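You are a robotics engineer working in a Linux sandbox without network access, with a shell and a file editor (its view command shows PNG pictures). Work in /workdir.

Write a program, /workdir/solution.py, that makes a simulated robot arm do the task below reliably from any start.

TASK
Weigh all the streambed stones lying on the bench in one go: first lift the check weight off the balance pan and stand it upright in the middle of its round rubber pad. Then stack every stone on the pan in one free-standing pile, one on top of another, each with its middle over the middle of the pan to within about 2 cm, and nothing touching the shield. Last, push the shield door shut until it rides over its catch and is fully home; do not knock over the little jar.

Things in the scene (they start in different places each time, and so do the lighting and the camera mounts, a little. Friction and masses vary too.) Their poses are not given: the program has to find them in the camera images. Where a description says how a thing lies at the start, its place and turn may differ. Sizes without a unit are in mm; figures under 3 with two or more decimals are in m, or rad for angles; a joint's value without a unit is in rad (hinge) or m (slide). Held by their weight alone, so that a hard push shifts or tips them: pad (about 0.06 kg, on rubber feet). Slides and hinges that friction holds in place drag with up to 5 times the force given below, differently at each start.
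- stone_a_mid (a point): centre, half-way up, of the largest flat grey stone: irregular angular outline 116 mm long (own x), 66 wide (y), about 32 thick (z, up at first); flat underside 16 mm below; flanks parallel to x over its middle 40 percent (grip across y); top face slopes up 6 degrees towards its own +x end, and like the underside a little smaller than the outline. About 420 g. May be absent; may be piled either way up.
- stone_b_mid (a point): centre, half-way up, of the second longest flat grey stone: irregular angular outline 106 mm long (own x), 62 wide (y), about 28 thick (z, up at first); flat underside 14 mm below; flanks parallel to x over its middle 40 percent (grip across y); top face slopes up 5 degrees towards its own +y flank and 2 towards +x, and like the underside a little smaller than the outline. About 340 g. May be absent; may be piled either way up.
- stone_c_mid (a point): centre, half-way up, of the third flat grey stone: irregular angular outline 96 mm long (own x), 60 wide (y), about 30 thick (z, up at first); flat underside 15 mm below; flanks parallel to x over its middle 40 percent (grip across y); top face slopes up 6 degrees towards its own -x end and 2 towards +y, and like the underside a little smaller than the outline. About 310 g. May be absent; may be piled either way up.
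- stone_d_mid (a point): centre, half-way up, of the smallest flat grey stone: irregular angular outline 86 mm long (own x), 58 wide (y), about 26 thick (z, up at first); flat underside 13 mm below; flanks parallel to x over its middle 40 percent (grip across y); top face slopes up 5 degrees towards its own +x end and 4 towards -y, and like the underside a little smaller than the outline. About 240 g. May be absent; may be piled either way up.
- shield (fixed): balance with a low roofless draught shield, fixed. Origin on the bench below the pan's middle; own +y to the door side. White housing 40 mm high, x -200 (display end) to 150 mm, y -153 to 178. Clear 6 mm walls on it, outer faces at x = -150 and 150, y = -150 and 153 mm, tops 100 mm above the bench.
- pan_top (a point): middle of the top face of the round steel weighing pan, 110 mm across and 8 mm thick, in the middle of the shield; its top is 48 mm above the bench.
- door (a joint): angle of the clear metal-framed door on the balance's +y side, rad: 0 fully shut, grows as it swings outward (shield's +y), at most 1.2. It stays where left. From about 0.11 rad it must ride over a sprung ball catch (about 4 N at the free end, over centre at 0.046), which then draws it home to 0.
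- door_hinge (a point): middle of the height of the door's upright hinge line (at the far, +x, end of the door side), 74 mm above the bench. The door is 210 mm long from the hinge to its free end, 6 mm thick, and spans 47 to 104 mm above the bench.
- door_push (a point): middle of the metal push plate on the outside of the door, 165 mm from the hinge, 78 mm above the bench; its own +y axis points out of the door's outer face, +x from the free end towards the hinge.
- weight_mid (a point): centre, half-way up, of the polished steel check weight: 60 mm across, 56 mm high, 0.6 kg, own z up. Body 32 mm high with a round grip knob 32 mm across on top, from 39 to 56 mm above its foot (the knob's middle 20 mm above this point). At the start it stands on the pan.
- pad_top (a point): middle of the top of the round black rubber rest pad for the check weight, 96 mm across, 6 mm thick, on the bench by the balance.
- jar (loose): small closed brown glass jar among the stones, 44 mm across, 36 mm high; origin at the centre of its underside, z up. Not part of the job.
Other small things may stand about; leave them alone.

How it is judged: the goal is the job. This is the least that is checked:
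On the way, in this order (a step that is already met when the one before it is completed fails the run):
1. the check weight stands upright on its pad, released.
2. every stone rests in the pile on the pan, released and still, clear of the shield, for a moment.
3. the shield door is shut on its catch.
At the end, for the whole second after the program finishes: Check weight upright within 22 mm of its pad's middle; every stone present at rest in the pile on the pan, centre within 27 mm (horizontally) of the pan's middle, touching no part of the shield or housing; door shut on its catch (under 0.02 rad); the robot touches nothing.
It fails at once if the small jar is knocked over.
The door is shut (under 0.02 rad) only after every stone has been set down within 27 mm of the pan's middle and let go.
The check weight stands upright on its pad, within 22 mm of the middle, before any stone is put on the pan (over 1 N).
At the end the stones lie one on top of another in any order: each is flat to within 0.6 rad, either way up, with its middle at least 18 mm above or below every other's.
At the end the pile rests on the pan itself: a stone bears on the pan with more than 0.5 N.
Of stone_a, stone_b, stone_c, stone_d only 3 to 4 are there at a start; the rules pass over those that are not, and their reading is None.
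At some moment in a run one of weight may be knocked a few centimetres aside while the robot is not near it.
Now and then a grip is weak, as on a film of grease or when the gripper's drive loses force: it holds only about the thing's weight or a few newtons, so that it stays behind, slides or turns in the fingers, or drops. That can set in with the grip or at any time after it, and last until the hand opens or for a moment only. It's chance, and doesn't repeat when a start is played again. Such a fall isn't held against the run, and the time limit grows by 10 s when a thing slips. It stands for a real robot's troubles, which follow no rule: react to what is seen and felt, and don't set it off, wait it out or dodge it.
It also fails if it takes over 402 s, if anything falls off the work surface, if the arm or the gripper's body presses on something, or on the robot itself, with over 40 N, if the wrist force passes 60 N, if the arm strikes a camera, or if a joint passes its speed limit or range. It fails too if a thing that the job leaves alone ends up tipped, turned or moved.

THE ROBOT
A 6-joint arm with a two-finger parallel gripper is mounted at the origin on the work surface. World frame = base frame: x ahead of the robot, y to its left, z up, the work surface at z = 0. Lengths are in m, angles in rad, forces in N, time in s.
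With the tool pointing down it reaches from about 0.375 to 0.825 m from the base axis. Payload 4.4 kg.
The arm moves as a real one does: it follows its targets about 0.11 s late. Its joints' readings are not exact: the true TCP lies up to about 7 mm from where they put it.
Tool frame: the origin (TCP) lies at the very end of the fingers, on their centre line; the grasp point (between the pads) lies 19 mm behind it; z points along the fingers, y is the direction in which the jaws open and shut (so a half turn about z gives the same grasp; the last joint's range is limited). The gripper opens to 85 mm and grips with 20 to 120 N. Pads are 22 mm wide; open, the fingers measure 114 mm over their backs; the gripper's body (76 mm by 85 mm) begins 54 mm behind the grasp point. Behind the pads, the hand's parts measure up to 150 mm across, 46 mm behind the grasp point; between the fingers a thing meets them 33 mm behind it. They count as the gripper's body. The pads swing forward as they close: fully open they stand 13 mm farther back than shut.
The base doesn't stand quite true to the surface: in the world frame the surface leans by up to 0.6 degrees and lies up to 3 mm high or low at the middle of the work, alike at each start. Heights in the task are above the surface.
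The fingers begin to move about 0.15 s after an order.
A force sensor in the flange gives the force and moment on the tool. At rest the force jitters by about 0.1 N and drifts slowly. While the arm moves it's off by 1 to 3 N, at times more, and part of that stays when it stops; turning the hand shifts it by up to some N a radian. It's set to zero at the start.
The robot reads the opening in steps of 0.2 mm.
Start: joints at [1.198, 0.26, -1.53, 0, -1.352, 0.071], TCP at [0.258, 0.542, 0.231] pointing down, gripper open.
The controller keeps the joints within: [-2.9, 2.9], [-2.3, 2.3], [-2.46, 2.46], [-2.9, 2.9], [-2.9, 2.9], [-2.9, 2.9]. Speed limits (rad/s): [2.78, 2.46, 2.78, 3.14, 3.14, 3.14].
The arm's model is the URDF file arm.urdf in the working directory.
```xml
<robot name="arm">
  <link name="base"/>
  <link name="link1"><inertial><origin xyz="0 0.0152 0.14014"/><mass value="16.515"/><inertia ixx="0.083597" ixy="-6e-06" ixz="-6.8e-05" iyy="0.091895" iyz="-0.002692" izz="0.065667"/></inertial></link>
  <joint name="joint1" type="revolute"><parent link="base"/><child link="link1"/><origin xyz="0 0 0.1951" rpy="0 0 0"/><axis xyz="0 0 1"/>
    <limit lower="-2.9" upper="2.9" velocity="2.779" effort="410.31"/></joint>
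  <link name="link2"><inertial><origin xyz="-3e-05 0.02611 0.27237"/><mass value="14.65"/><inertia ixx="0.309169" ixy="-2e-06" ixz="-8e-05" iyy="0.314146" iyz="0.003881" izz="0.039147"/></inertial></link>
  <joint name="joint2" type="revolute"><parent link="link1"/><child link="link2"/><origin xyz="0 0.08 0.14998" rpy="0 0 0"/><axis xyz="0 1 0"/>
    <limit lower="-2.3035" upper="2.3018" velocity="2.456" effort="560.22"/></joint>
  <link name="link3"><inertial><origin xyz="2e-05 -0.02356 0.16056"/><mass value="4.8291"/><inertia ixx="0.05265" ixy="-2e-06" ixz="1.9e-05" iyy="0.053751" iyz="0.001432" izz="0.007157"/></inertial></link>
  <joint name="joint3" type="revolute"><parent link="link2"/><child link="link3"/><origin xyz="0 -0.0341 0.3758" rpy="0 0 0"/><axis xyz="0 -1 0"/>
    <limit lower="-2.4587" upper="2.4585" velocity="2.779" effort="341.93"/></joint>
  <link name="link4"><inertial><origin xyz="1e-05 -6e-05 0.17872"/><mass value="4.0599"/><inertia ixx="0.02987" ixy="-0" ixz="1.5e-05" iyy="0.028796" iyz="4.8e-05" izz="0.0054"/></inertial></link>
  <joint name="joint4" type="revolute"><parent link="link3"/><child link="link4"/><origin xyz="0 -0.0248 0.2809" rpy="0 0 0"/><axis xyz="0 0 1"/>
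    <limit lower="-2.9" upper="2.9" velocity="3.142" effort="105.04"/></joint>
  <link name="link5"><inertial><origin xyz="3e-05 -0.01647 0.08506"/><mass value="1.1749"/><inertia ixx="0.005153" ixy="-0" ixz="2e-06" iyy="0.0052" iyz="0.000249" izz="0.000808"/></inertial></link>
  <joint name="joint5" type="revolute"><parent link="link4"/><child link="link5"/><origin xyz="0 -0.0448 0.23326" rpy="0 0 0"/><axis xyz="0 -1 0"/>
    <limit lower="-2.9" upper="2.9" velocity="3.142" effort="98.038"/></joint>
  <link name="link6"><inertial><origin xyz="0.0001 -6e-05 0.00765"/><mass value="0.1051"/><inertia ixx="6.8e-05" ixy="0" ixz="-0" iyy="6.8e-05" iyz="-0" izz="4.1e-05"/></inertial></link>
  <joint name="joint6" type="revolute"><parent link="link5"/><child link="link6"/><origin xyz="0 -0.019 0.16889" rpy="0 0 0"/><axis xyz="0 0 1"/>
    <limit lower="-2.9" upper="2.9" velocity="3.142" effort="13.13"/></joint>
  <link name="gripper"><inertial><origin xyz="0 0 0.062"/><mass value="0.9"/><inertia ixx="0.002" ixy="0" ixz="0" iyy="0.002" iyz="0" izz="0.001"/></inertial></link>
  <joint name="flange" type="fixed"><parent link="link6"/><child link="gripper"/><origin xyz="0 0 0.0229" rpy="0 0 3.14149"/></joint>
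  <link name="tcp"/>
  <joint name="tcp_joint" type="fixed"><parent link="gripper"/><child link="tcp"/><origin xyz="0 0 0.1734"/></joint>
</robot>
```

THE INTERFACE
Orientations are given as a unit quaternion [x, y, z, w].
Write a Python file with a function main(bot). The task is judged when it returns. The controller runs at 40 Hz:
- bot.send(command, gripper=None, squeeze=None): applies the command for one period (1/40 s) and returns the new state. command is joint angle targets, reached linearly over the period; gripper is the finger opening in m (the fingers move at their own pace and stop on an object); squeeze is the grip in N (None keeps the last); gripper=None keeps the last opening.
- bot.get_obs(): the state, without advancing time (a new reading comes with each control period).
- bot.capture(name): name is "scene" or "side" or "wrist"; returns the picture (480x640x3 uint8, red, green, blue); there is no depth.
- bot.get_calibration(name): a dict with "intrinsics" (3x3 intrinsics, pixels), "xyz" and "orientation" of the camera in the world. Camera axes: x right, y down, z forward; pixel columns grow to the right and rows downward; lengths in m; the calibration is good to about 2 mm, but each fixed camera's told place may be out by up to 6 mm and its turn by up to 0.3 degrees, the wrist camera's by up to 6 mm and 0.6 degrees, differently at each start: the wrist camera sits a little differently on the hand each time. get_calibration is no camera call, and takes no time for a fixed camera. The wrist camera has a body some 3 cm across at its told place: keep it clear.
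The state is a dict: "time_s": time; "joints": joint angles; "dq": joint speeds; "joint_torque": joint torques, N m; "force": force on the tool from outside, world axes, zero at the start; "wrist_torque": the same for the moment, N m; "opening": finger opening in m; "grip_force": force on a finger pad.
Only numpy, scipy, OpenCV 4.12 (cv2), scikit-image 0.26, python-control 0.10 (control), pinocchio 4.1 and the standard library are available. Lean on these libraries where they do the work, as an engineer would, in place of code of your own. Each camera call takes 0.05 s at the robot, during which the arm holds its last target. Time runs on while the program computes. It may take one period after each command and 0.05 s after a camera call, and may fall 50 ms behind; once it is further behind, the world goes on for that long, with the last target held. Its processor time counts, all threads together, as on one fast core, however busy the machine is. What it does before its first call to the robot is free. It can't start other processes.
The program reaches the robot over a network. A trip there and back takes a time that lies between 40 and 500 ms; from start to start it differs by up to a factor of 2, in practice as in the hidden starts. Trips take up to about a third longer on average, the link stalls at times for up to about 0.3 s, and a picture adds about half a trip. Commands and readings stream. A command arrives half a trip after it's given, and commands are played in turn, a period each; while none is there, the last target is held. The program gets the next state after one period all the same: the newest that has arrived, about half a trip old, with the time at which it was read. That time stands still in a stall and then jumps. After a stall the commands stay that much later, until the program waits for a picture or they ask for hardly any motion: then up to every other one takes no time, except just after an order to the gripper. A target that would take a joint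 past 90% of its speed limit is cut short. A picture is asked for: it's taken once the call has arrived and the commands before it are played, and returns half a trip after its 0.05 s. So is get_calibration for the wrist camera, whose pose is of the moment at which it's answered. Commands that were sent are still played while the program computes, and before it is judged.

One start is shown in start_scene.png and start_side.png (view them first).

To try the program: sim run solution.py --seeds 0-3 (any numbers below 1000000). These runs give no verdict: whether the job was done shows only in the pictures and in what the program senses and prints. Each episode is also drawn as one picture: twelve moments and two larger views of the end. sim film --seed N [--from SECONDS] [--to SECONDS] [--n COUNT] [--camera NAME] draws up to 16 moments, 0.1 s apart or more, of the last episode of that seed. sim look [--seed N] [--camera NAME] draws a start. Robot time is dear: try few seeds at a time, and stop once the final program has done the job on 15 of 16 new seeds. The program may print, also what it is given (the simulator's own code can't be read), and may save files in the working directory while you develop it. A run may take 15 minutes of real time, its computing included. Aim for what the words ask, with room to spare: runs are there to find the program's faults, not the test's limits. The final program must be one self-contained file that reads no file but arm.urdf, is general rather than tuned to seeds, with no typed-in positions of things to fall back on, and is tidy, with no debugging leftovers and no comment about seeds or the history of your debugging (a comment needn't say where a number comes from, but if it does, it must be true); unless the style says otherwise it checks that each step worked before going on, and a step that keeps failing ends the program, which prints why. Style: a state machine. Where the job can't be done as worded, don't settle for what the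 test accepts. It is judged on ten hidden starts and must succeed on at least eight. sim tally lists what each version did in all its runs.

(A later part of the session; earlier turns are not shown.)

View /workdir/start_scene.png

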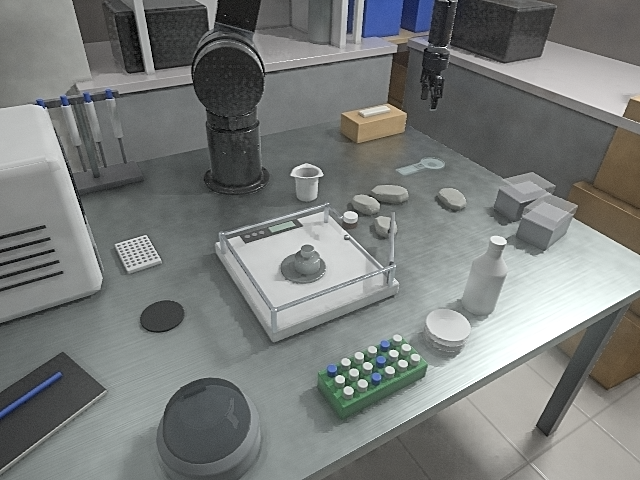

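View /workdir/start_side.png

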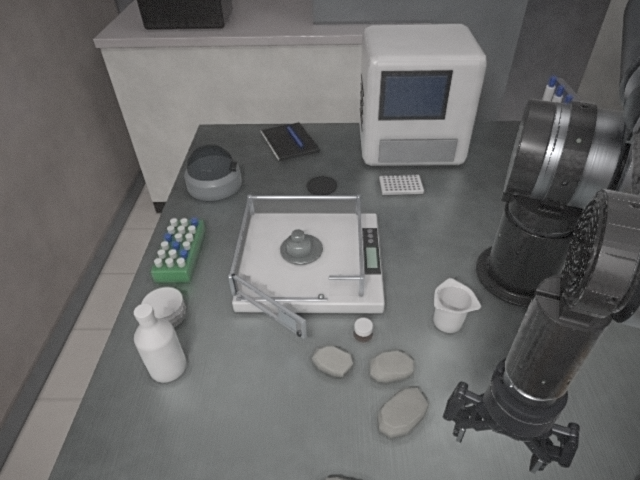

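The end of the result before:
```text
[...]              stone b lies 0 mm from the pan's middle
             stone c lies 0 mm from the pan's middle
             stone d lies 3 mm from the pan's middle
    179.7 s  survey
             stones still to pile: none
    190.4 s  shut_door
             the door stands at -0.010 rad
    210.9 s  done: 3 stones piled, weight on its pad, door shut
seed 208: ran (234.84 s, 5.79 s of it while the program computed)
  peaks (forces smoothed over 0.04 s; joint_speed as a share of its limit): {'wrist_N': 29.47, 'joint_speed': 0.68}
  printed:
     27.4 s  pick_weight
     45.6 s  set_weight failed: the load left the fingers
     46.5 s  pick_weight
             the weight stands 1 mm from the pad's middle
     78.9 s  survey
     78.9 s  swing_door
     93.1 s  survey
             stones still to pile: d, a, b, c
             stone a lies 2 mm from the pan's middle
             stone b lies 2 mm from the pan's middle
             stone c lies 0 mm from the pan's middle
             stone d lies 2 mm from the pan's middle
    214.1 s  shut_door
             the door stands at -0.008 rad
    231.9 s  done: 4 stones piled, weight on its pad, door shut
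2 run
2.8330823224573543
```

```bash
cd /workdir && cat src/f_job.py | head -c 29500
```

```bash
cd /workdir && tail -c +29501 src/f_job.py; sed -n 1,60p src/d_fine.py; grep -n -i -E "seed|debug|dbg|todo" solution.py
```

```text
# ---------------------------------------------------------------- planning

def box_gap(points, half_x, y_from, y_to):
    """Least distance from points to the box |x| < half_x, y_from < |y| < y_to; negative inside."""
    dx, dy = np.abs(points[:, 0]) - half_x, np.maximum(y_from - np.abs(points[:, 1]), np.abs(points[:, 1]) - y_to)
    return np.min(np.hypot(np.maximum(dx, 0), np.maximum(dy, 0)) + np.minimum(np.maximum(dx, dy), 0), initial=1.0)


def hand_clearance(hand, opening, obstacles):
    """Level room around the hand on its way straight down to this pose."""
    own = own_frame(pose(hand[:3], hand[3]), obstacles)
    back = opening / 2 + 14.5 * MM
    parts = ((0, 12 * MM, opening / 2, back),  # pads
             (45 * MM, 20 * MM, opening / 2, back + 9 * MM),  # finger links
             (56 * MM, 20 * MM, -1, 65 * MM + 0.12 * opening),  # knuckles
             (68 * MM, 38 * MM, -1, 43 * MM),  # body
             (170 * MM, 60 * MM, -1, 60 * MM))  # wrist
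    camera = box_gap(own[own[:, 2] > 115 * MM] - [71 * MM, 19 * MM, 0], 22 * MM, -1, 22 * MM)
    return min(camera, *(box_gap(own[own[:, 2] > behind], *box) for behind, *box in parts))


def plan_grasp(stone, obstacles):
    """Room left, hand pose and opening of the best grip across the stone's flanks."""
    overhead = own_frame(stone.pose, obstacles[obstacles[:, 2] > stone.pose[2] + 0.06])
    room_to_rise = box_gap(overhead, stone.shape.length / 2, -1, stone.shape.width / 2)
    options = []
    for spare in (20 * MM, 15 * MM, 11 * MM):
        opening = min(stone.shape.width + spare, OPEN)
        for shift in (0, 5 * MM, -5 * MM, 10 * MM, -10 * MM):
            middle = place(stone.pose, [shift, 0, stone.shape.thickness / 2])
            hand = pose(np.r_[middle[:2], stone.pose[2] - tip_setback(opening)], stone.pose[3])
            room = min(hand_clearance(hand, opening, obstacles), room_to_rise)
            options.append((min(room, spare / 2) - 0.1 * abs(shift), room, hand, opening))
    return max(options, key=lambda option: option[0])[1:]


# ---------------------------------------------------------------- the job

TIME_LIMIT = 395.0
SAFE_HEIGHT = 0.21  # for the empty hand, over everything on the bench near the job
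WEIGHT_SQUEEZE, STONE_SQUEEZE = 26.0, 22.0
WEIGHT_OPENING = 60 * MM
DOOR_AJAR, DOOR_HOME = 0.13, 0.015  # just short of the catch, and shut
ENOUGH_ROOM = 4 * MM
WEIGHT_TOLERANCE, PILE_TOLERANCE = 8 * MM, 12 * MM
CLOSE, WIDE = 0.27, 0.42  # camera distances


class Job:
    """The state machine. A state returns the next state, or raises StepFailed to go to its fallback."""

    def __init__(self, bot):
        self.arm = Arm(bot)
        self.start_bearing = bearing(self.arm.pose)
        self.balance = self.seen_balance = None  # its pose, and the same as seen from over the door
        self.door, self.door_wanted, self.after_door = np.inf, None, None
        self.pad = self.jar = None
        self.weight_near = self.weight_picture = None
        self.stones, self.pile = None, []  # still to be piled, and piled from the bottom up
        self.stone_count, self.not_stones = 3, []
        self.stone = self.placing = None  # the stone in work, and the same where it is meant to go
        self.in_hand = self.origin = None  # how the load sits in the fingers, and where it was taken
        self.touches = []  # points of the bench as the arm has felt it
        self.mishap_at, self.any_dropped = None, False
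        self.shield_fit = 1.0  # the misfit allowed to a stone in the shield, where shadows blur its outline

    def run(self):
        fallback = {
            self.spot: self.spot,
            self.measure_balance: self.spot,
            self.measure_pad: self.measure_pad,
            self.pick_weight: self.pick_weight,
            self.set_weight: self.pick_weight,
            self.check_weight: self.pick_weight,
            self.survey: self.recover,
            self.choose: self.survey,
            self.pick_stone: self.recover,
            self.set_stone: self.recover,
            self.set_aside: self.recover,
            self.check_pile: self.recover,
            self.check_centred: self.lift_top_stone,
            self.lift_top_stone: self.recover,
            self.recover: self.recover,
            self.swing_door: self.swing_door,
            self.shut_door: self.shut_door,
            self.check_door: self.shut_door,
            self.finish: self.finish,
        }
        failures = Counter()
        state = self.spot
        while state:
            name = state.__name__
            if self.arm.time > TIME_LIMIT:
                print(f"stopped before {name}: out of time")
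                return
            print(f"{self.arm.time:5.1f} s  {name}")
            try:
                state = state()
            except StepFailed as why:
                print(f"{self.arm.time:5.1f} s  {name} failed: {why}")
                self.mishap_at = self.arm.pose[:3] if self.arm.lost_at is None else self.arm.lost_at
                self.let_go()
                failures[name] += 1
                if failures[name] > 3:
                    print(f"stopped: {name} keeps failing: {why}")
                    return
                state = fallback[state]
        print(f"{self.arm.time:5.1f} s  done: {len(self.pile)} stones piled, weight on its pad, door shut")

    # -- helpers

    def let_go(self):
        """After a failure: free the fingers and go straight up."""
        arm = self.arm
        if arm.state["opening"] > 20 * MM and arm.lost_at is None:
            arm.fingers(min(arm.state["opening"] + 12 * MM, OPEN))
        arm.held_width = arm.lost_at = None
        if arm.pose[2] < SAFE_HEIGHT:
            arm.move(at_height(arm.pose, SAFE_HEIGHT), speed=0.1, max_push=np.inf)

    def level(self, point):
        """Height of the bench near a point as the arm feels it, and how far that may be out."""
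        if not self.touches:
            return 0.0, 11 * MM
        nearest = min(self.touches, key=lambda touch: gap(touch, point))
        return nearest[2], min(3 * MM + 0.015 * gap(nearest, point), 11 * MM)

    def feel(self, height, above=0.0, below=0.0):
        """Feel for a surface this far over the bench; return how much higher than expected it was."""
        level, doubt = self.level(self.arm.pose)
        z = self.arm.feel_down(level + height, doubt + above, doubt + below + 2 * MM)
        if z is None:
            raise StepFailed("the hand felt nothing where it should have touched")
        return z - level - height

    def note_level(self, excess):
        self.touches.insert(0, np.r_[self.arm.pose[:2], self.level(self.arm.pose)[0] + excess])

    def over_housing(self, point, margin=0.0):
        return in_box(own_frame(self.balance, point[:3]), HOUSING, margin)

    def shield(self, door):
        """Obstacle points of the balance with its door at an angle."""
        x0, x1, y0, y1 = HOUSING
        lines = [([(x0, y0), (x1, y0), (x1, y1), (x0, y1), (x0, y0)], HOUSING_TOP),
                 (WALL_CORNERS * 1.035, WALL_TOP), (WALL_CORNERS * 0.965, WALL_TOP)]
        leaf = place(door_frame(self.balance, door), trace(DOOR_OUTLINE, WALL_TOP))
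        return np.vstack([leaf] + [place(self.balance, trace(*line)) for line in lines])

    def obstacles(self, stone, door):
        parts = [self.shield(door), self.jar + ring(JAR_RADIUS, JAR_TOP)]
        for other in self.stones + self.pile:
            if other is not stone:
                outline = np.vstack([other.shape.outline, other.shape.outline[:1]])
                parts.append(place(other.pose, trace(outline, other.shape.thickness)))
        return np.vstack(parts)

    def room(self, stone, door):
        return plan_grasp(stone, self.obstacles(stone, door))[0]

    def look(self, point, height, yaw, distance=CLOSE, overhead=False):
        """A wrist picture of the point at this height over the bench."""
        target = np.r_[point[:2], self.balance[2] + height]
        yaws = [yaw] if abs(wrap(yaw - bearing(point))) < 2.5 else [yaw, yaw + np.pi]
        return self.arm.look_at(target, self.arm.yaw_for(target, *yaws), distance, SAFE_HEIGHT, overhead)

    def look_at_door(self):
        """Measure the door from above the doorway, and from farther out too if it may be wide open."""
        spots = [place(self.balance, [0.02, y, 0]) for y in ((0.15, 0.25) if self.door > 0.3 else (0.15,))]
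        shots = [self.look(spot, WALL_TOP, self.balance[3] + np.pi / 2, 0.37) for spot in spots]
        self.seen_balance = refit_balance(shots[:1], self.balance, 0.03)
        self.door = read_door(shots, self.seen_balance)

    def look_at_pad(self):
        """Measure the pad from right above; a knock to the weight can drag it a long way."""
        for _ in range(3):
            shot = self.look(self.pad, PAD_TOP, self.weight_yaw(self.pad + 0.05 * UP), 0.35, overhead=True)
            pad = find_pad(shot, self.pad, self.balance[2])
            centred = pad is not None and gap(pad, self.pad) < 25 * MM
            if pad is None:
                pad = find_pad(self.arm.fixed_shot("scene"), self.pad, 0.0)
            if pad is not None:
                self.pad = pad
            if centred:
                return shot
        raise StepFailed("the pad's rim is not plain in the pictures")

    def weight_undisturbed(self):
        """Does the scene camera still show the weight as it was when last checked from close by?"""
        shot = self.arm.fixed_shot("scene")
        middle = shot.project(self.pad + 25 * MM * UP)
        now = cv2.getRectSubPix(shot.light, (51, 51), middle)
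        before = cv2.getRectSubPix(self.weight_picture.light, (49, 49), middle)
        return cv2.matchTemplate(now, before, cv2.TM_CCOEFF_NORMED).max() > 0.88

    def weight_yaw(self, point, lean=UP):
        """Hand yaw with room all round and, if the weight leans, with the jaws set to right it."""
        obstacles = np.vstack([self.shield(self.door), self.arm.tall])
        yaws = bearing(point) + np.arange(-2.2, 2.21, 0.1)

        def merit(yaw):
            room = hand_clearance(pose(point, yaw), WEIGHT_OPENING, obstacles)
            return min(room, 0.03) - 0.1 * abs(lean @ heading(yaw)) - 0.002 * abs(yaw - bearing(point))

        return max(yaws, key=merit)

    def weight_hemmed_in(self, foot, yaw):
        return hand_clearance(pose(foot + 40 * MM * UP, yaw), WEIGHT_OPENING, self.arm.tall) < 8 * MM

    def stone_yaw(self, stone):
        """Hand yaw along the stone, if possible with the camera away from the balance or the far bench's clutter."""
        point = stone.pose[:3]
        yaws = [stone.pose[3], stone.pose[3] + np.pi]
        by_balance, far_out = gap(point, self.balance) < 0.33, np.hypot(*point[:2]) > 0.65
        away = point - self.balance[:3] if by_balance else -point
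        safer = max(yaws, key=lambda yaw: heading(yaw) @ away)
        if (by_balance or far_out) and self.arm.yaw_for(point, safer) is not None:
            yaws = [safer]
        return self.arm.yaw_for(point, *yaws)

    def locate_weight(self):
        """Two fresh close views of the weight, searched for more widely if it is not where it was."""
        for near, distance, radius in ((self.weight_near, CLOSE, 0.06), (self.weight_near, WIDE, 0.13),
                                       (self.balance, WIDE, 0.13), (self.pad, WIDE, 0.13)):
            height = weight_resting_at(near[:2], self.balance, self.pad)[0][2] + 45 * MM
            shot = self.look(near, height, self.weight_yaw(np.r_[near[:2], height]), distance, overhead=True)
            found = find_weight([shot], near, radius, self.balance, self.pad)
            if found:
                foot, axis = found
                yaw = self.weight_yaw(foot + 40 * MM * UP, axis)
                shot = self.look(foot, foot[2] + 45 * MM, yaw, 0.25, overhead=True)
                again = find_weight([shot], foot, 0.025, self.balance, self.pad)
                if again and gap(again[0], foot) < 6 * MM:
                    self.weight_near = again[0]
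                    return again
        raise StepFailed("the check weight is nowhere to be seen standing upright")

    def push_door(self, angle):
        """Swing the door to an angle with the closed fingers, on its push plate or behind it."""
        side = 1 if angle <= self.door else -1

        def finger_at(door_angle, off=0.0):
            frame = door_frame(self.seen_balance, door_angle)
            tip = place(frame, [-165 * MM, side * (14.5 * MM + off) + 1.5 * MM, 0])
            return pose(np.r_[tip[:2], self.level(tip)[0] + 70 * MM], frame[3] + np.pi / 2)

        arm = self.arm
        arm.tick(gripper=0.0, squeeze=60.0)
        arm.travel(finger_at(self.door, 18 * MM), SAFE_HEIGHT)
        arm.settle()
        for step in np.linspace(self.door, angle, 2 + int(abs(self.door - angle) / 0.25))[1:]:
            arm.move(finger_at(step), speed=0.035, max_push=25)
        self.door = angle
        return finger_at

    # -- states

    def spot(self):
        shots = [self.arm.fixed_shot(name) for name in ("scene", "side")]
        self.balance = spot_balance(shots)
        self.pad = spot_pad(shots[0], self.balance)
        self.arm.tall = spot_tall_box(shots[0], self.pad, self.balance)
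        self.weight_near = self.balance[:3]
        return self.measure_balance

    def measure_balance(self):
        yaw = bearing(self.balance)
        views = ((2.0, WIDE), (2.0, CLOSE), (0.0, CLOSE), (-2.0, CLOSE), (-1.6, WIDE))
        shots = [self.look(self.balance, PAN_TOP, yaw + turn, distance) for turn, distance in views]
        self.arm.mount, self.balance[:2] = calibrate_mount(shots, self.arm.mount, self.balance)
        self.balance = refit_balance([shots[0], shots[-1]], self.balance, 0.13)
        self.look_at_door()
        return self.measure_pad

    def measure_pad(self):
        self.look_at_pad()
        return self.pick_weight

    def pick_weight(self):
        arm = self.arm
        foot, axis = self.locate_weight()
        if self.weight_hemmed_in(foot, arm.pose[3]):
            raise StepFailed("the weight stands too close to something tall for the hand to reach it")
        knob = foot + KNOB_TOP * axis
        arm.tick(gripper=0.0, squeeze=WEIGHT_SQUEEZE)
        arm.move(pose(np.r_[knob[:2], knob[2] + 0.03], arm.pose[3]), speed=0.12, max_push=12)
        arm.fingers(0.0)
        excess = self.feel(knob[2], above=3 * MM)
        top = arm.pose[2]
        arm.back_off(UP)
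        if axis[2] > 0.999:
            self.note_level(excess)
        arm.fingers(WEIGHT_OPENING)
        arm.move(pose(np.r_[(knob - 8 * MM * axis)[:2], top - 14.5 * MM], arm.pose[3]), speed=0.035, max_push=10)
        arm.settle(1.2 * MM)
        arm.grip(2 * KNOB_RADIUS, WEIGHT_SQUEEZE)
        self.in_hand = KNOB_TOP - (top - arm.position[2])
        return self.set_weight

    def set_weight(self):
        arm = self.arm
        crosses = self.over_housing(arm.pose, WEIGHT_RADIUS) or gap(arm.pose, self.pad) > 0.12
        height = self.level(arm.pose)[0] + self.in_hand + (WALL_TOP + 18 * MM if crosses else 30 * MM)
        above_pad = np.r_[self.pad[:2], height]
        try:
            arm.travel(pose(above_pad, self.weight_yaw(self.pad + (PAD_TOP + self.in_hand) * UP)), height)
            self.weight_near = self.pad
            self.feel(PAD_TOP + self.in_hand, above=12 * MM)
        except Dropped:
            self.weight_near = arm.lost_at
            raise
        arm.fingers(WEIGHT_OPENING)
        arm.move(at_height(arm.pose, arm.pose[2] + 0.04), speed=0.08)
        return self.check_weight

    def check_weight(self):
        self.look_at_pad()
        picture = self.arm.fixed_shot("scene")
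        found = find_weight([self.look_at_pad()], self.pad, 0.08, self.balance, self.pad)
        if not found:
            raise StepFailed("the weight does not stand on the pad")
        self.weight_near = foot = found[0]
        offset = gap(foot, self.pad)
        print(f"         the weight stands {offset / MM:.0f} mm from the pad's middle")
        if offset > WEIGHT_TOLERANCE:
            if offset > 22 * MM or not self.weight_hemmed_in(foot, self.weight_yaw(foot + 40 * MM * UP)):
                raise StepFailed("the weight is off the middle of the pad")
            print("         it cannot be centred: something tall leaves no room for the hand")
        self.weight_picture = picture
        return self.survey if self.stones is None else self.choose

    def remaining_shapes(self):
        piled = {stone.shape.name for stone in self.pile}
        return [s for s in SHAPES if s.name not in piled and (self.any_dropped or not s.upturned)]

    def survey(self):
        """Sweep the bench on the door side for stones and the jar, with the door swung in so that it hides none."""
        if self.door > DOOR_AJAR + 0.1:
            self.door_wanted, self.after_door = DOOR_AJAR, self.survey
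            return self.swing_door
        in_shield = [s for s in self.stones or [] if self.over_housing(s.pose)]
        bearings = np.linspace(bearing(place(self.balance, [0, 0.22, 0])), self.start_bearing - 0.1, 5)
        shots = [self.look(0.55 * heading(b), 0.0, b + np.pi / 2, 0.47) for b in bearings]
        found = find_stones(shots, self.balance, self.remaining_shapes(), ROUGH_FIT)
        self.stones = in_shield + [s for s in found if all(gap(s.pose, other) > 0.03 for other in self.not_stones)]
        jar = find_jar(shots, self.balance)
        self.jar = self.jar if jar is None else jar
        print(f"         stones still to pile: {', '.join(s.shape.name for s in self.stones) or 'none'}")
        if self.jar is None:
            raise StepFailed("the jar is not to be seen")
        sure = {s.shape.name for s in self.pile + self.stones if s.misfit < SURE_FIT}
        self.stone_count = max(self.stone_count, len(sure))
        if not self.stones and len(self.pile) < self.stone_count:
            self.shield_fit *= 1.3
            raise StepFailed(f"only {len(self.pile)} of {self.stone_count} stones are to be found")
        return self.choose

    def choose(self):
        """Take the largest stone that the hand has room for, if need be by swinging the door out of its way."""
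        if not self.weight_undisturbed():
            return self.check_weight
        if not self.stones:
            return self.shut_door if self.door > DOOR_HOME else self.finish
        self.stones.sort(key=lambda stone: -stone.shape.length)
        rooms = {stone: self.room(stone, self.door) for stone in self.stones}
        free = [stone for stone in self.stones if rooms[stone] > ENOUGH_ROOM]
        for stone in self.stones:
            if stone in free:
                self.stone = stone
                return self.pick_stone
            door = max(np.linspace(DOOR_AJAR, 1.1, 8), key=lambda a: min(self.room(stone, a), 6 * MM) - MM * a)
            if abs(door - self.door) > 0.06 and self.room(stone, door) > max(rooms[stone] + MM, 0):
                shut_out = [other for other in free if self.room(other, door) < ENOUGH_ROOM + 2 * MM]
                if shut_out:
                    self.stone = shut_out[0]
                    return self.pick_stone
                self.door_wanted, self.after_door = door, self.choose
                return self.swing_door
        self.stone = max(rooms, key=rooms.get)
        return self.pick_stone

    def swing_door(self):
        """Move the door out of the way, but never as far as its catch."""
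        self.look_at_door()
        finger_at = self.push_door(self.door_wanted)
        self.arm.move(finger_at(self.door_wanted, 10 * MM), speed=0.04)
        self.look_at_door()
        if abs(self.door - self.door_wanted) > 0.06:
            raise StepFailed("the door did not swing out of the way")
        return self.after_door

    def pick_stone(self):
        arm, stone = self.arm, self.stone
        in_shield = self.over_housing(stone.pose)
        floor = HOUSING_TOP if in_shield else 0.0
        yaw = self.stone_yaw(stone)
        shot = self.look(stone.pose, floor + 18 * MM, yaw, CLOSE + 0.06 * in_shield)
        base = np.r_[stone.pose[:2], self.balance[2] + floor]
        backdrop = Backdrop(shot, self.balance)
        seen = fit_stone([backdrop], base + 18 * MM * UP, self.remaining_shapes(), base[2], in_shield)
        if seen is None or seen.misfit > (self.shield_fit if in_shield else FAIR_FIT):
            if stone.misfit > SURE_FIT and not self.any_dropped:
                self.not_stones.append(stone.pose)
            raise StepFailed("what lies there does not look like a stone from close by")
        stone.shape, stone.pose = seen.shape, pose(np.r_[seen.pose[:2], base[2]], seen.pose[3])
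        room, hand, opening = plan_grasp(stone, self.obstacles(stone, self.door))
        if room < -2 * MM:
            raise StepFailed("there is no room for the fingers beside the stone")
        hand[3] = yaw + wrap(2 * (hand[3] - yaw)) / 2
        arm.tick(gripper=opening)
        arm.move(at_height(hand, arm.pose[2]))
        felt = self.level(hand)[0] + floor
        if in_shield or self.level(hand)[1] > 6 * MM:
            excess = self.feel(floor - tip_setback(opening), above=10 * MM * in_shield)
            arm.back_off(UP)
            if excess > 12 * MM:
                raise StepFailed("a finger came down on something beside the stone")
            felt += excess
            if not in_shield:
                self.note_level(excess)
        else:
            arm.move(at_height(hand, felt + 36 * MM), speed=0.1, max_push=10)
            arm.settle()
        return self.close_on_stone(at_height(hand, felt), np.r_[stone.pose[:2], felt])

    def close_on_stone(self, hand, base):
        """Grip the chosen stone, whose underside's middle is at base, with the fingertips just above that face."""
        arm, stone = self.arm, self.stone
        arm.move(at_height(hand, hand[2] + 4.5 * MM - tip_setback(stone.shape.width)), speed=0.025, max_push=10)
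        arm.settle(1.2 * MM)
        arm.grip(stone.shape.width, STONE_SQUEEZE)
        # The jaws centre and square the stone; along them it stays where it was.
        self.origin = np.r_[arm.position, hand[3:]]
        self.in_hand = own_frame(self.origin, base) * [1, 0, 1], np.pi * round((stone.pose[3] - hand[3]) / np.pi)
        return self.set_stone

    def lift_top_stone(self):
        """Take hold again of a top stone that has come to lie off centre."""
        arm = self.arm
        self.stone = stone = self.pile.pop()
        self.stones.append(stone)
        self.placing = stone
        hand = stone.pose + np.r_[0, 0, self.level(stone.pose)[0] - self.balance[2], 0, 0, 0]
        hand[3] = arm.yaw_for(hand, hand[3], hand[3] + np.pi)
        arm.tick(gripper=OPEN)
        arm.travel(at_height(hand, hand[2] + 0.04), SAFE_HEIGHT)
        arm.settle()
        return self.close_on_stone(hand, hand[:3])

    def plan_place(self):
        """Poses of stone and hand on the pile, turned so that the stone's slope undoes the slope below it."""
        shape, (offset, turn) = self.stone.shape, self.in_hand
        top, normal = self.pile[-1].top() if self.pile else (place(self.balance, PAN_TOP * UP), UP)
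        base = np.r_[(self.balance[:3] - normal * shape.thickness / 2)[:2], 0]
        base[2] = normal @ (top - base) / normal[2]
        yaws = bearing(base) - 0.05 + np.arange(-2.4, 2.41, 0.05)

        def cost(yaw):
            slope = np.linalg.norm(tilt_of(Stone(shape, pose(base, yaw + turn, tilt_of(normal))).top()[1]))
            return slope * (len(self.pile) < len(STONES) - 1) + 0.005 * abs(yaw - self.arm.pose[3])

        hand = pose(base, min(yaws, key=cost), tilt_of(normal))
        where = hand + [0, 0, 0, turn, 0, 0]
        hand[:3] = place(hand, -offset)
        return where, hand

    def set_stone(self):
        arm = self.arm
        where, hand = self.plan_place()
        self.placing = Stone(self.stone.shape, where)
        above_bench = hand[2] - self.balance[2]
        height = self.level(hand)[0] + max(WALL_TOP + 20 * MM, above_bench + 38 * MM)
        arm.travel(at_height(hand, height), height)
        if not self.pile and not self.weight_undisturbed():
            return self.set_aside
        self.feel(above_bench, above=12 * MM, below=3 * MM)
        arm.fingers(min(arm.held_width + 18 * MM, OPEN))
        arm.move(at_height(arm.pose, arm.pose[2] + 0.045), speed=0.06)
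        return self.check_pile

    def set_aside(self):
        """Put the held stone back where it came from, because the weight has to be seen to first."""
        arm, self.placing = self.arm, None
        arm.travel(at_height(self.origin, arm.pose[2]), arm.pose[2])
        self.feel(self.origin[2] - self.level(self.origin)[0], above=12 * MM, below=3 * MM)
        self.let_go()
        return self.check_weight

    def check_pile(self):
        top = self.placing.top()[0]
        shot = self.look(top, top[2] - self.balance[2], self.arm.pose[3], 0.3)
        stone = find_on_pile([shot], self.placing, 0.4)
        waiting = [other.pose for other in self.stones if other is not self.stone]
        loose = self.loose_in_shield([shot], SHAPES, FAIR_FIT)
        if stone is None or any(all(gap(other.pose, known) > 0.03 for known in waiting) for other in loose):
            raise StepFailed("the stone does not lie on the pile")
        self.stones.remove(self.stone)
        self.pile.append(stone)
        self.placing = None
        return self.check_centred

    def check_centred(self):
        if self.pile:
            top = self.pile[-1]
            offset = gap(place(top.pose, top.shape.thickness / 2 * UP), self.balance)
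            print(f"         stone {top.shape.name} lies {offset / MM:.0f} mm from the pan's middle")
            if offset > PILE_TOLERANCE:
                raise StepFailed("the top stone lies off the middle of the pan")
        return self.choose if self.stones or len(self.pile) == len(STONES) else self.survey

    def loose_in_shield(self, shots, shapes, max_misfit, pan_bare=False):
        found = find_stones(shots, self.balance, shapes, max_misfit, inside_shield=True)
        return [stone for stone in found if pan_bare or gap(stone.pose, self.balance) > 50 * MM]

    def count_pile(self, expected):
        """Feel with the closed fingers how many of these stones lie one on another on the pan."""
        arm = self.arm
        arm.tick(gripper=0.0)
        arm.travel(pose(np.r_[self.balance[:2], SAFE_HEIGHT], bearing(self.balance)), SAFE_HEIGHT)
        for count in range(len(expected), 0, -1):
            z = self.level(arm.pose)[0] + expected[count - 1].top()[0][2] - self.balance[2]
            if arm.feel_down(z, 14 * MM, 9 * MM) is not None:
                arm.back_off(UP)
                return count
        return 0

    def recover(self):
        """After a mishap with a stone, find out anew what is piled and what lies loose in the shield."""
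        if self.placing is not None:
            self.any_dropped = True
            self.look_at_door()
        expected = self.pile + [self.placing] * (self.placing is not None)
        at_pile = self.over_housing(self.mishap_at) and len(expected) > 0
        if at_pile:
            self.pile = expected[:self.count_pile(expected)]
        self.placing = None
        height = self.pile[-1].top()[0][2] - self.balance[2] if self.pile else PAN_TOP
        shots = [self.look(self.balance, height, bearing(self.balance) + turn, 0.45 - height) for turn in (1.5, -1.5)]
        if at_pile and self.pile:
            top = find_on_pile(shots, self.pile[-1], 0.4) or find_on_pile(shots, self.pile[-1], np.pi)
            if top is None:
                raise StepFailed("the top of the pile is not to be made out")
            self.pile[-1] = top
        self.stones = self.loose_in_shield(shots, self.remaining_shapes(), self.shield_fit, pan_bare=not self.pile)
        return self.check_centred

    def shut_door(self):
        arm = self.arm
        self.look_at_door()
        finger_at = self.push_door(min(self.door, DOOR_AJAR))
        arm.settle()
        outward = turn_of(self.balance)[:, 1]
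        nearly_home = finger_at(0.02)[:3] @ outward

        def home(push):
            """The catch may take a hard push; once it is passed, a light one means the door's stop."""
            return push @ outward > (9 if arm.position @ outward < nearly_home else 28)

        if arm.creep(finger_at(0.05), 6 * MM, home) is None:
            arm.creep(finger_at(-0.04), 3 * MM, home)
        arm.back_off(outward)
        return self.check_door

    def check_door(self):
        self.look_at_door()
        print(f"         the door stands at {self.door:.3f} rad")
        if self.door > DOOR_HOME:
            raise StepFailed("the door is not home")
        return self.finish

    def finish(self):
        if not self.weight_undisturbed():
            return self.check_weight
        self.arm.settle()
        return None


def main(bot):
    Job(bot).run()
```

```text
# ---------------------------------------------------------------- fine places, from the wrist camera

WALL_TOP, POST_RADIUS = 104 * MM, 5.5 * MM
WALL_CORNERS = np.array([(-70, 150), (-147, 150), (-147, -147), (147, -147), (147, 150)]) * MM
HINGE, DOOR_LENGTH, RAIL_WIDTH = np.array([141 * MM, 150 * MM, 0]), 210 * MM, 8 * MM
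DOOR_OUTLINE = np.array([(0, 6), (-212, 10), (-212, -6), (0, -6)]) * MM
WEIGHT_RADIUS, WEIGHT_SHOULDER, KNOB_RADIUS, KNOB_TOP = 30 * MM, 32 * MM, 16 * MM, 56 * MM
JAR_RADIUS, LID_RADIUS, JAR_TOP = 22 * MM, 20 * MM, 36 * MM


def calibrate_mount(shots, mount, balance):
    """The camera's true seat on the hand, and the pan's middle, from views with the hand turned."""
    middle = place(balance, [0, 0, PAN_TOP])
    sightings = []
    for shot in shots:
        centre, support = find_circle(shot, middle, PAN_RADIUS, 30 * MM)
        if support > 0.3:
            sightings.append((shot, shot.project(centre)))
    spread = np.r_[[4 * MM] * 3, [0.006] * 3, 0.02, 0.02]

    def seat(x):
        change = x * spread
        return mount @ transform(pin.exp3(change[3:6]), change[:3])

    def misfit(x):
        for shot in shots:
            shot.camera = forward(shot.joints) @ seat(x)
        centre = middle + np.r_[(x * spread)[6:], 0]
        return np.concatenate([(shot.project(centre) - seen) / 0.8 for shot, seen in sightings] + [x])

    while len(sightings) >= len(shots) - 1:
        x = least_squares(misfit, np.zeros(len(spread)), loss="soft_l1").x
        errors = np.linalg.norm(misfit(x)[:-len(x)].reshape(-1, 2), axis=1)
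        if errors.max() < 3.5:
            return seat(x), balance[:2] + (x * spread)[6:]
        del sightings[errors.argmax()]
    raise StepFailed("the wrist pictures do not agree on where the pan is")


def rail(start, end):
    """The two long edges of a top rail."""
    start, end = np.r_[start[:2], WALL_TOP], np.r_[end[:2], WALL_TOP]
    side = np.cross(UP, end - start) / gap(start, end) * RAIL_WIDTH / 2
    return [(start + side, end + side), (start - side, end - side)]


def refit_balance(shots, balance, turn_range):
    """Align the top rails and their posts, the pan and the housing's edges with wide wrist pictures."""
    lines = [edge for a, b in zip(WALL_CORNERS, WALL_CORNERS[1:]) for edge in rail(a, b)]
    lines += [((PANEL[0], y, HOUSING_TOP), (PANEL[1], y, HOUSING_TOP)) for y in PANEL[2:]]
    front = line_edges([(x, HOUSING[3], HOUSING_TOP) for x in HOUSING[:2]], count=60)
    post, post_tangents = circle_edges((POST_RADIUS, 0), count=12)
    posts = [(post + np.r_[corner, WALL_TOP], post_tangents) for corner in WALL_CORNERS[1:]]
    parts = [line_edges(*lines), front, circle_edges((PAN_RADIUS, PAN_TOP), count=72)] + posts
    points, tangents = (np.vstack(part) for part in zip(*parts))
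    unit = np.array([MM, MM, 3 * MM, 0.006, 0, 0])

    def support(x, shifts=np.zeros(3)):
        moved = balance + np.r_[x, 0, 0] * unit
        return edge_support(shots, place(moved, points) + shifts[..., None, :], tangents @ turn_of(moved).T)
```

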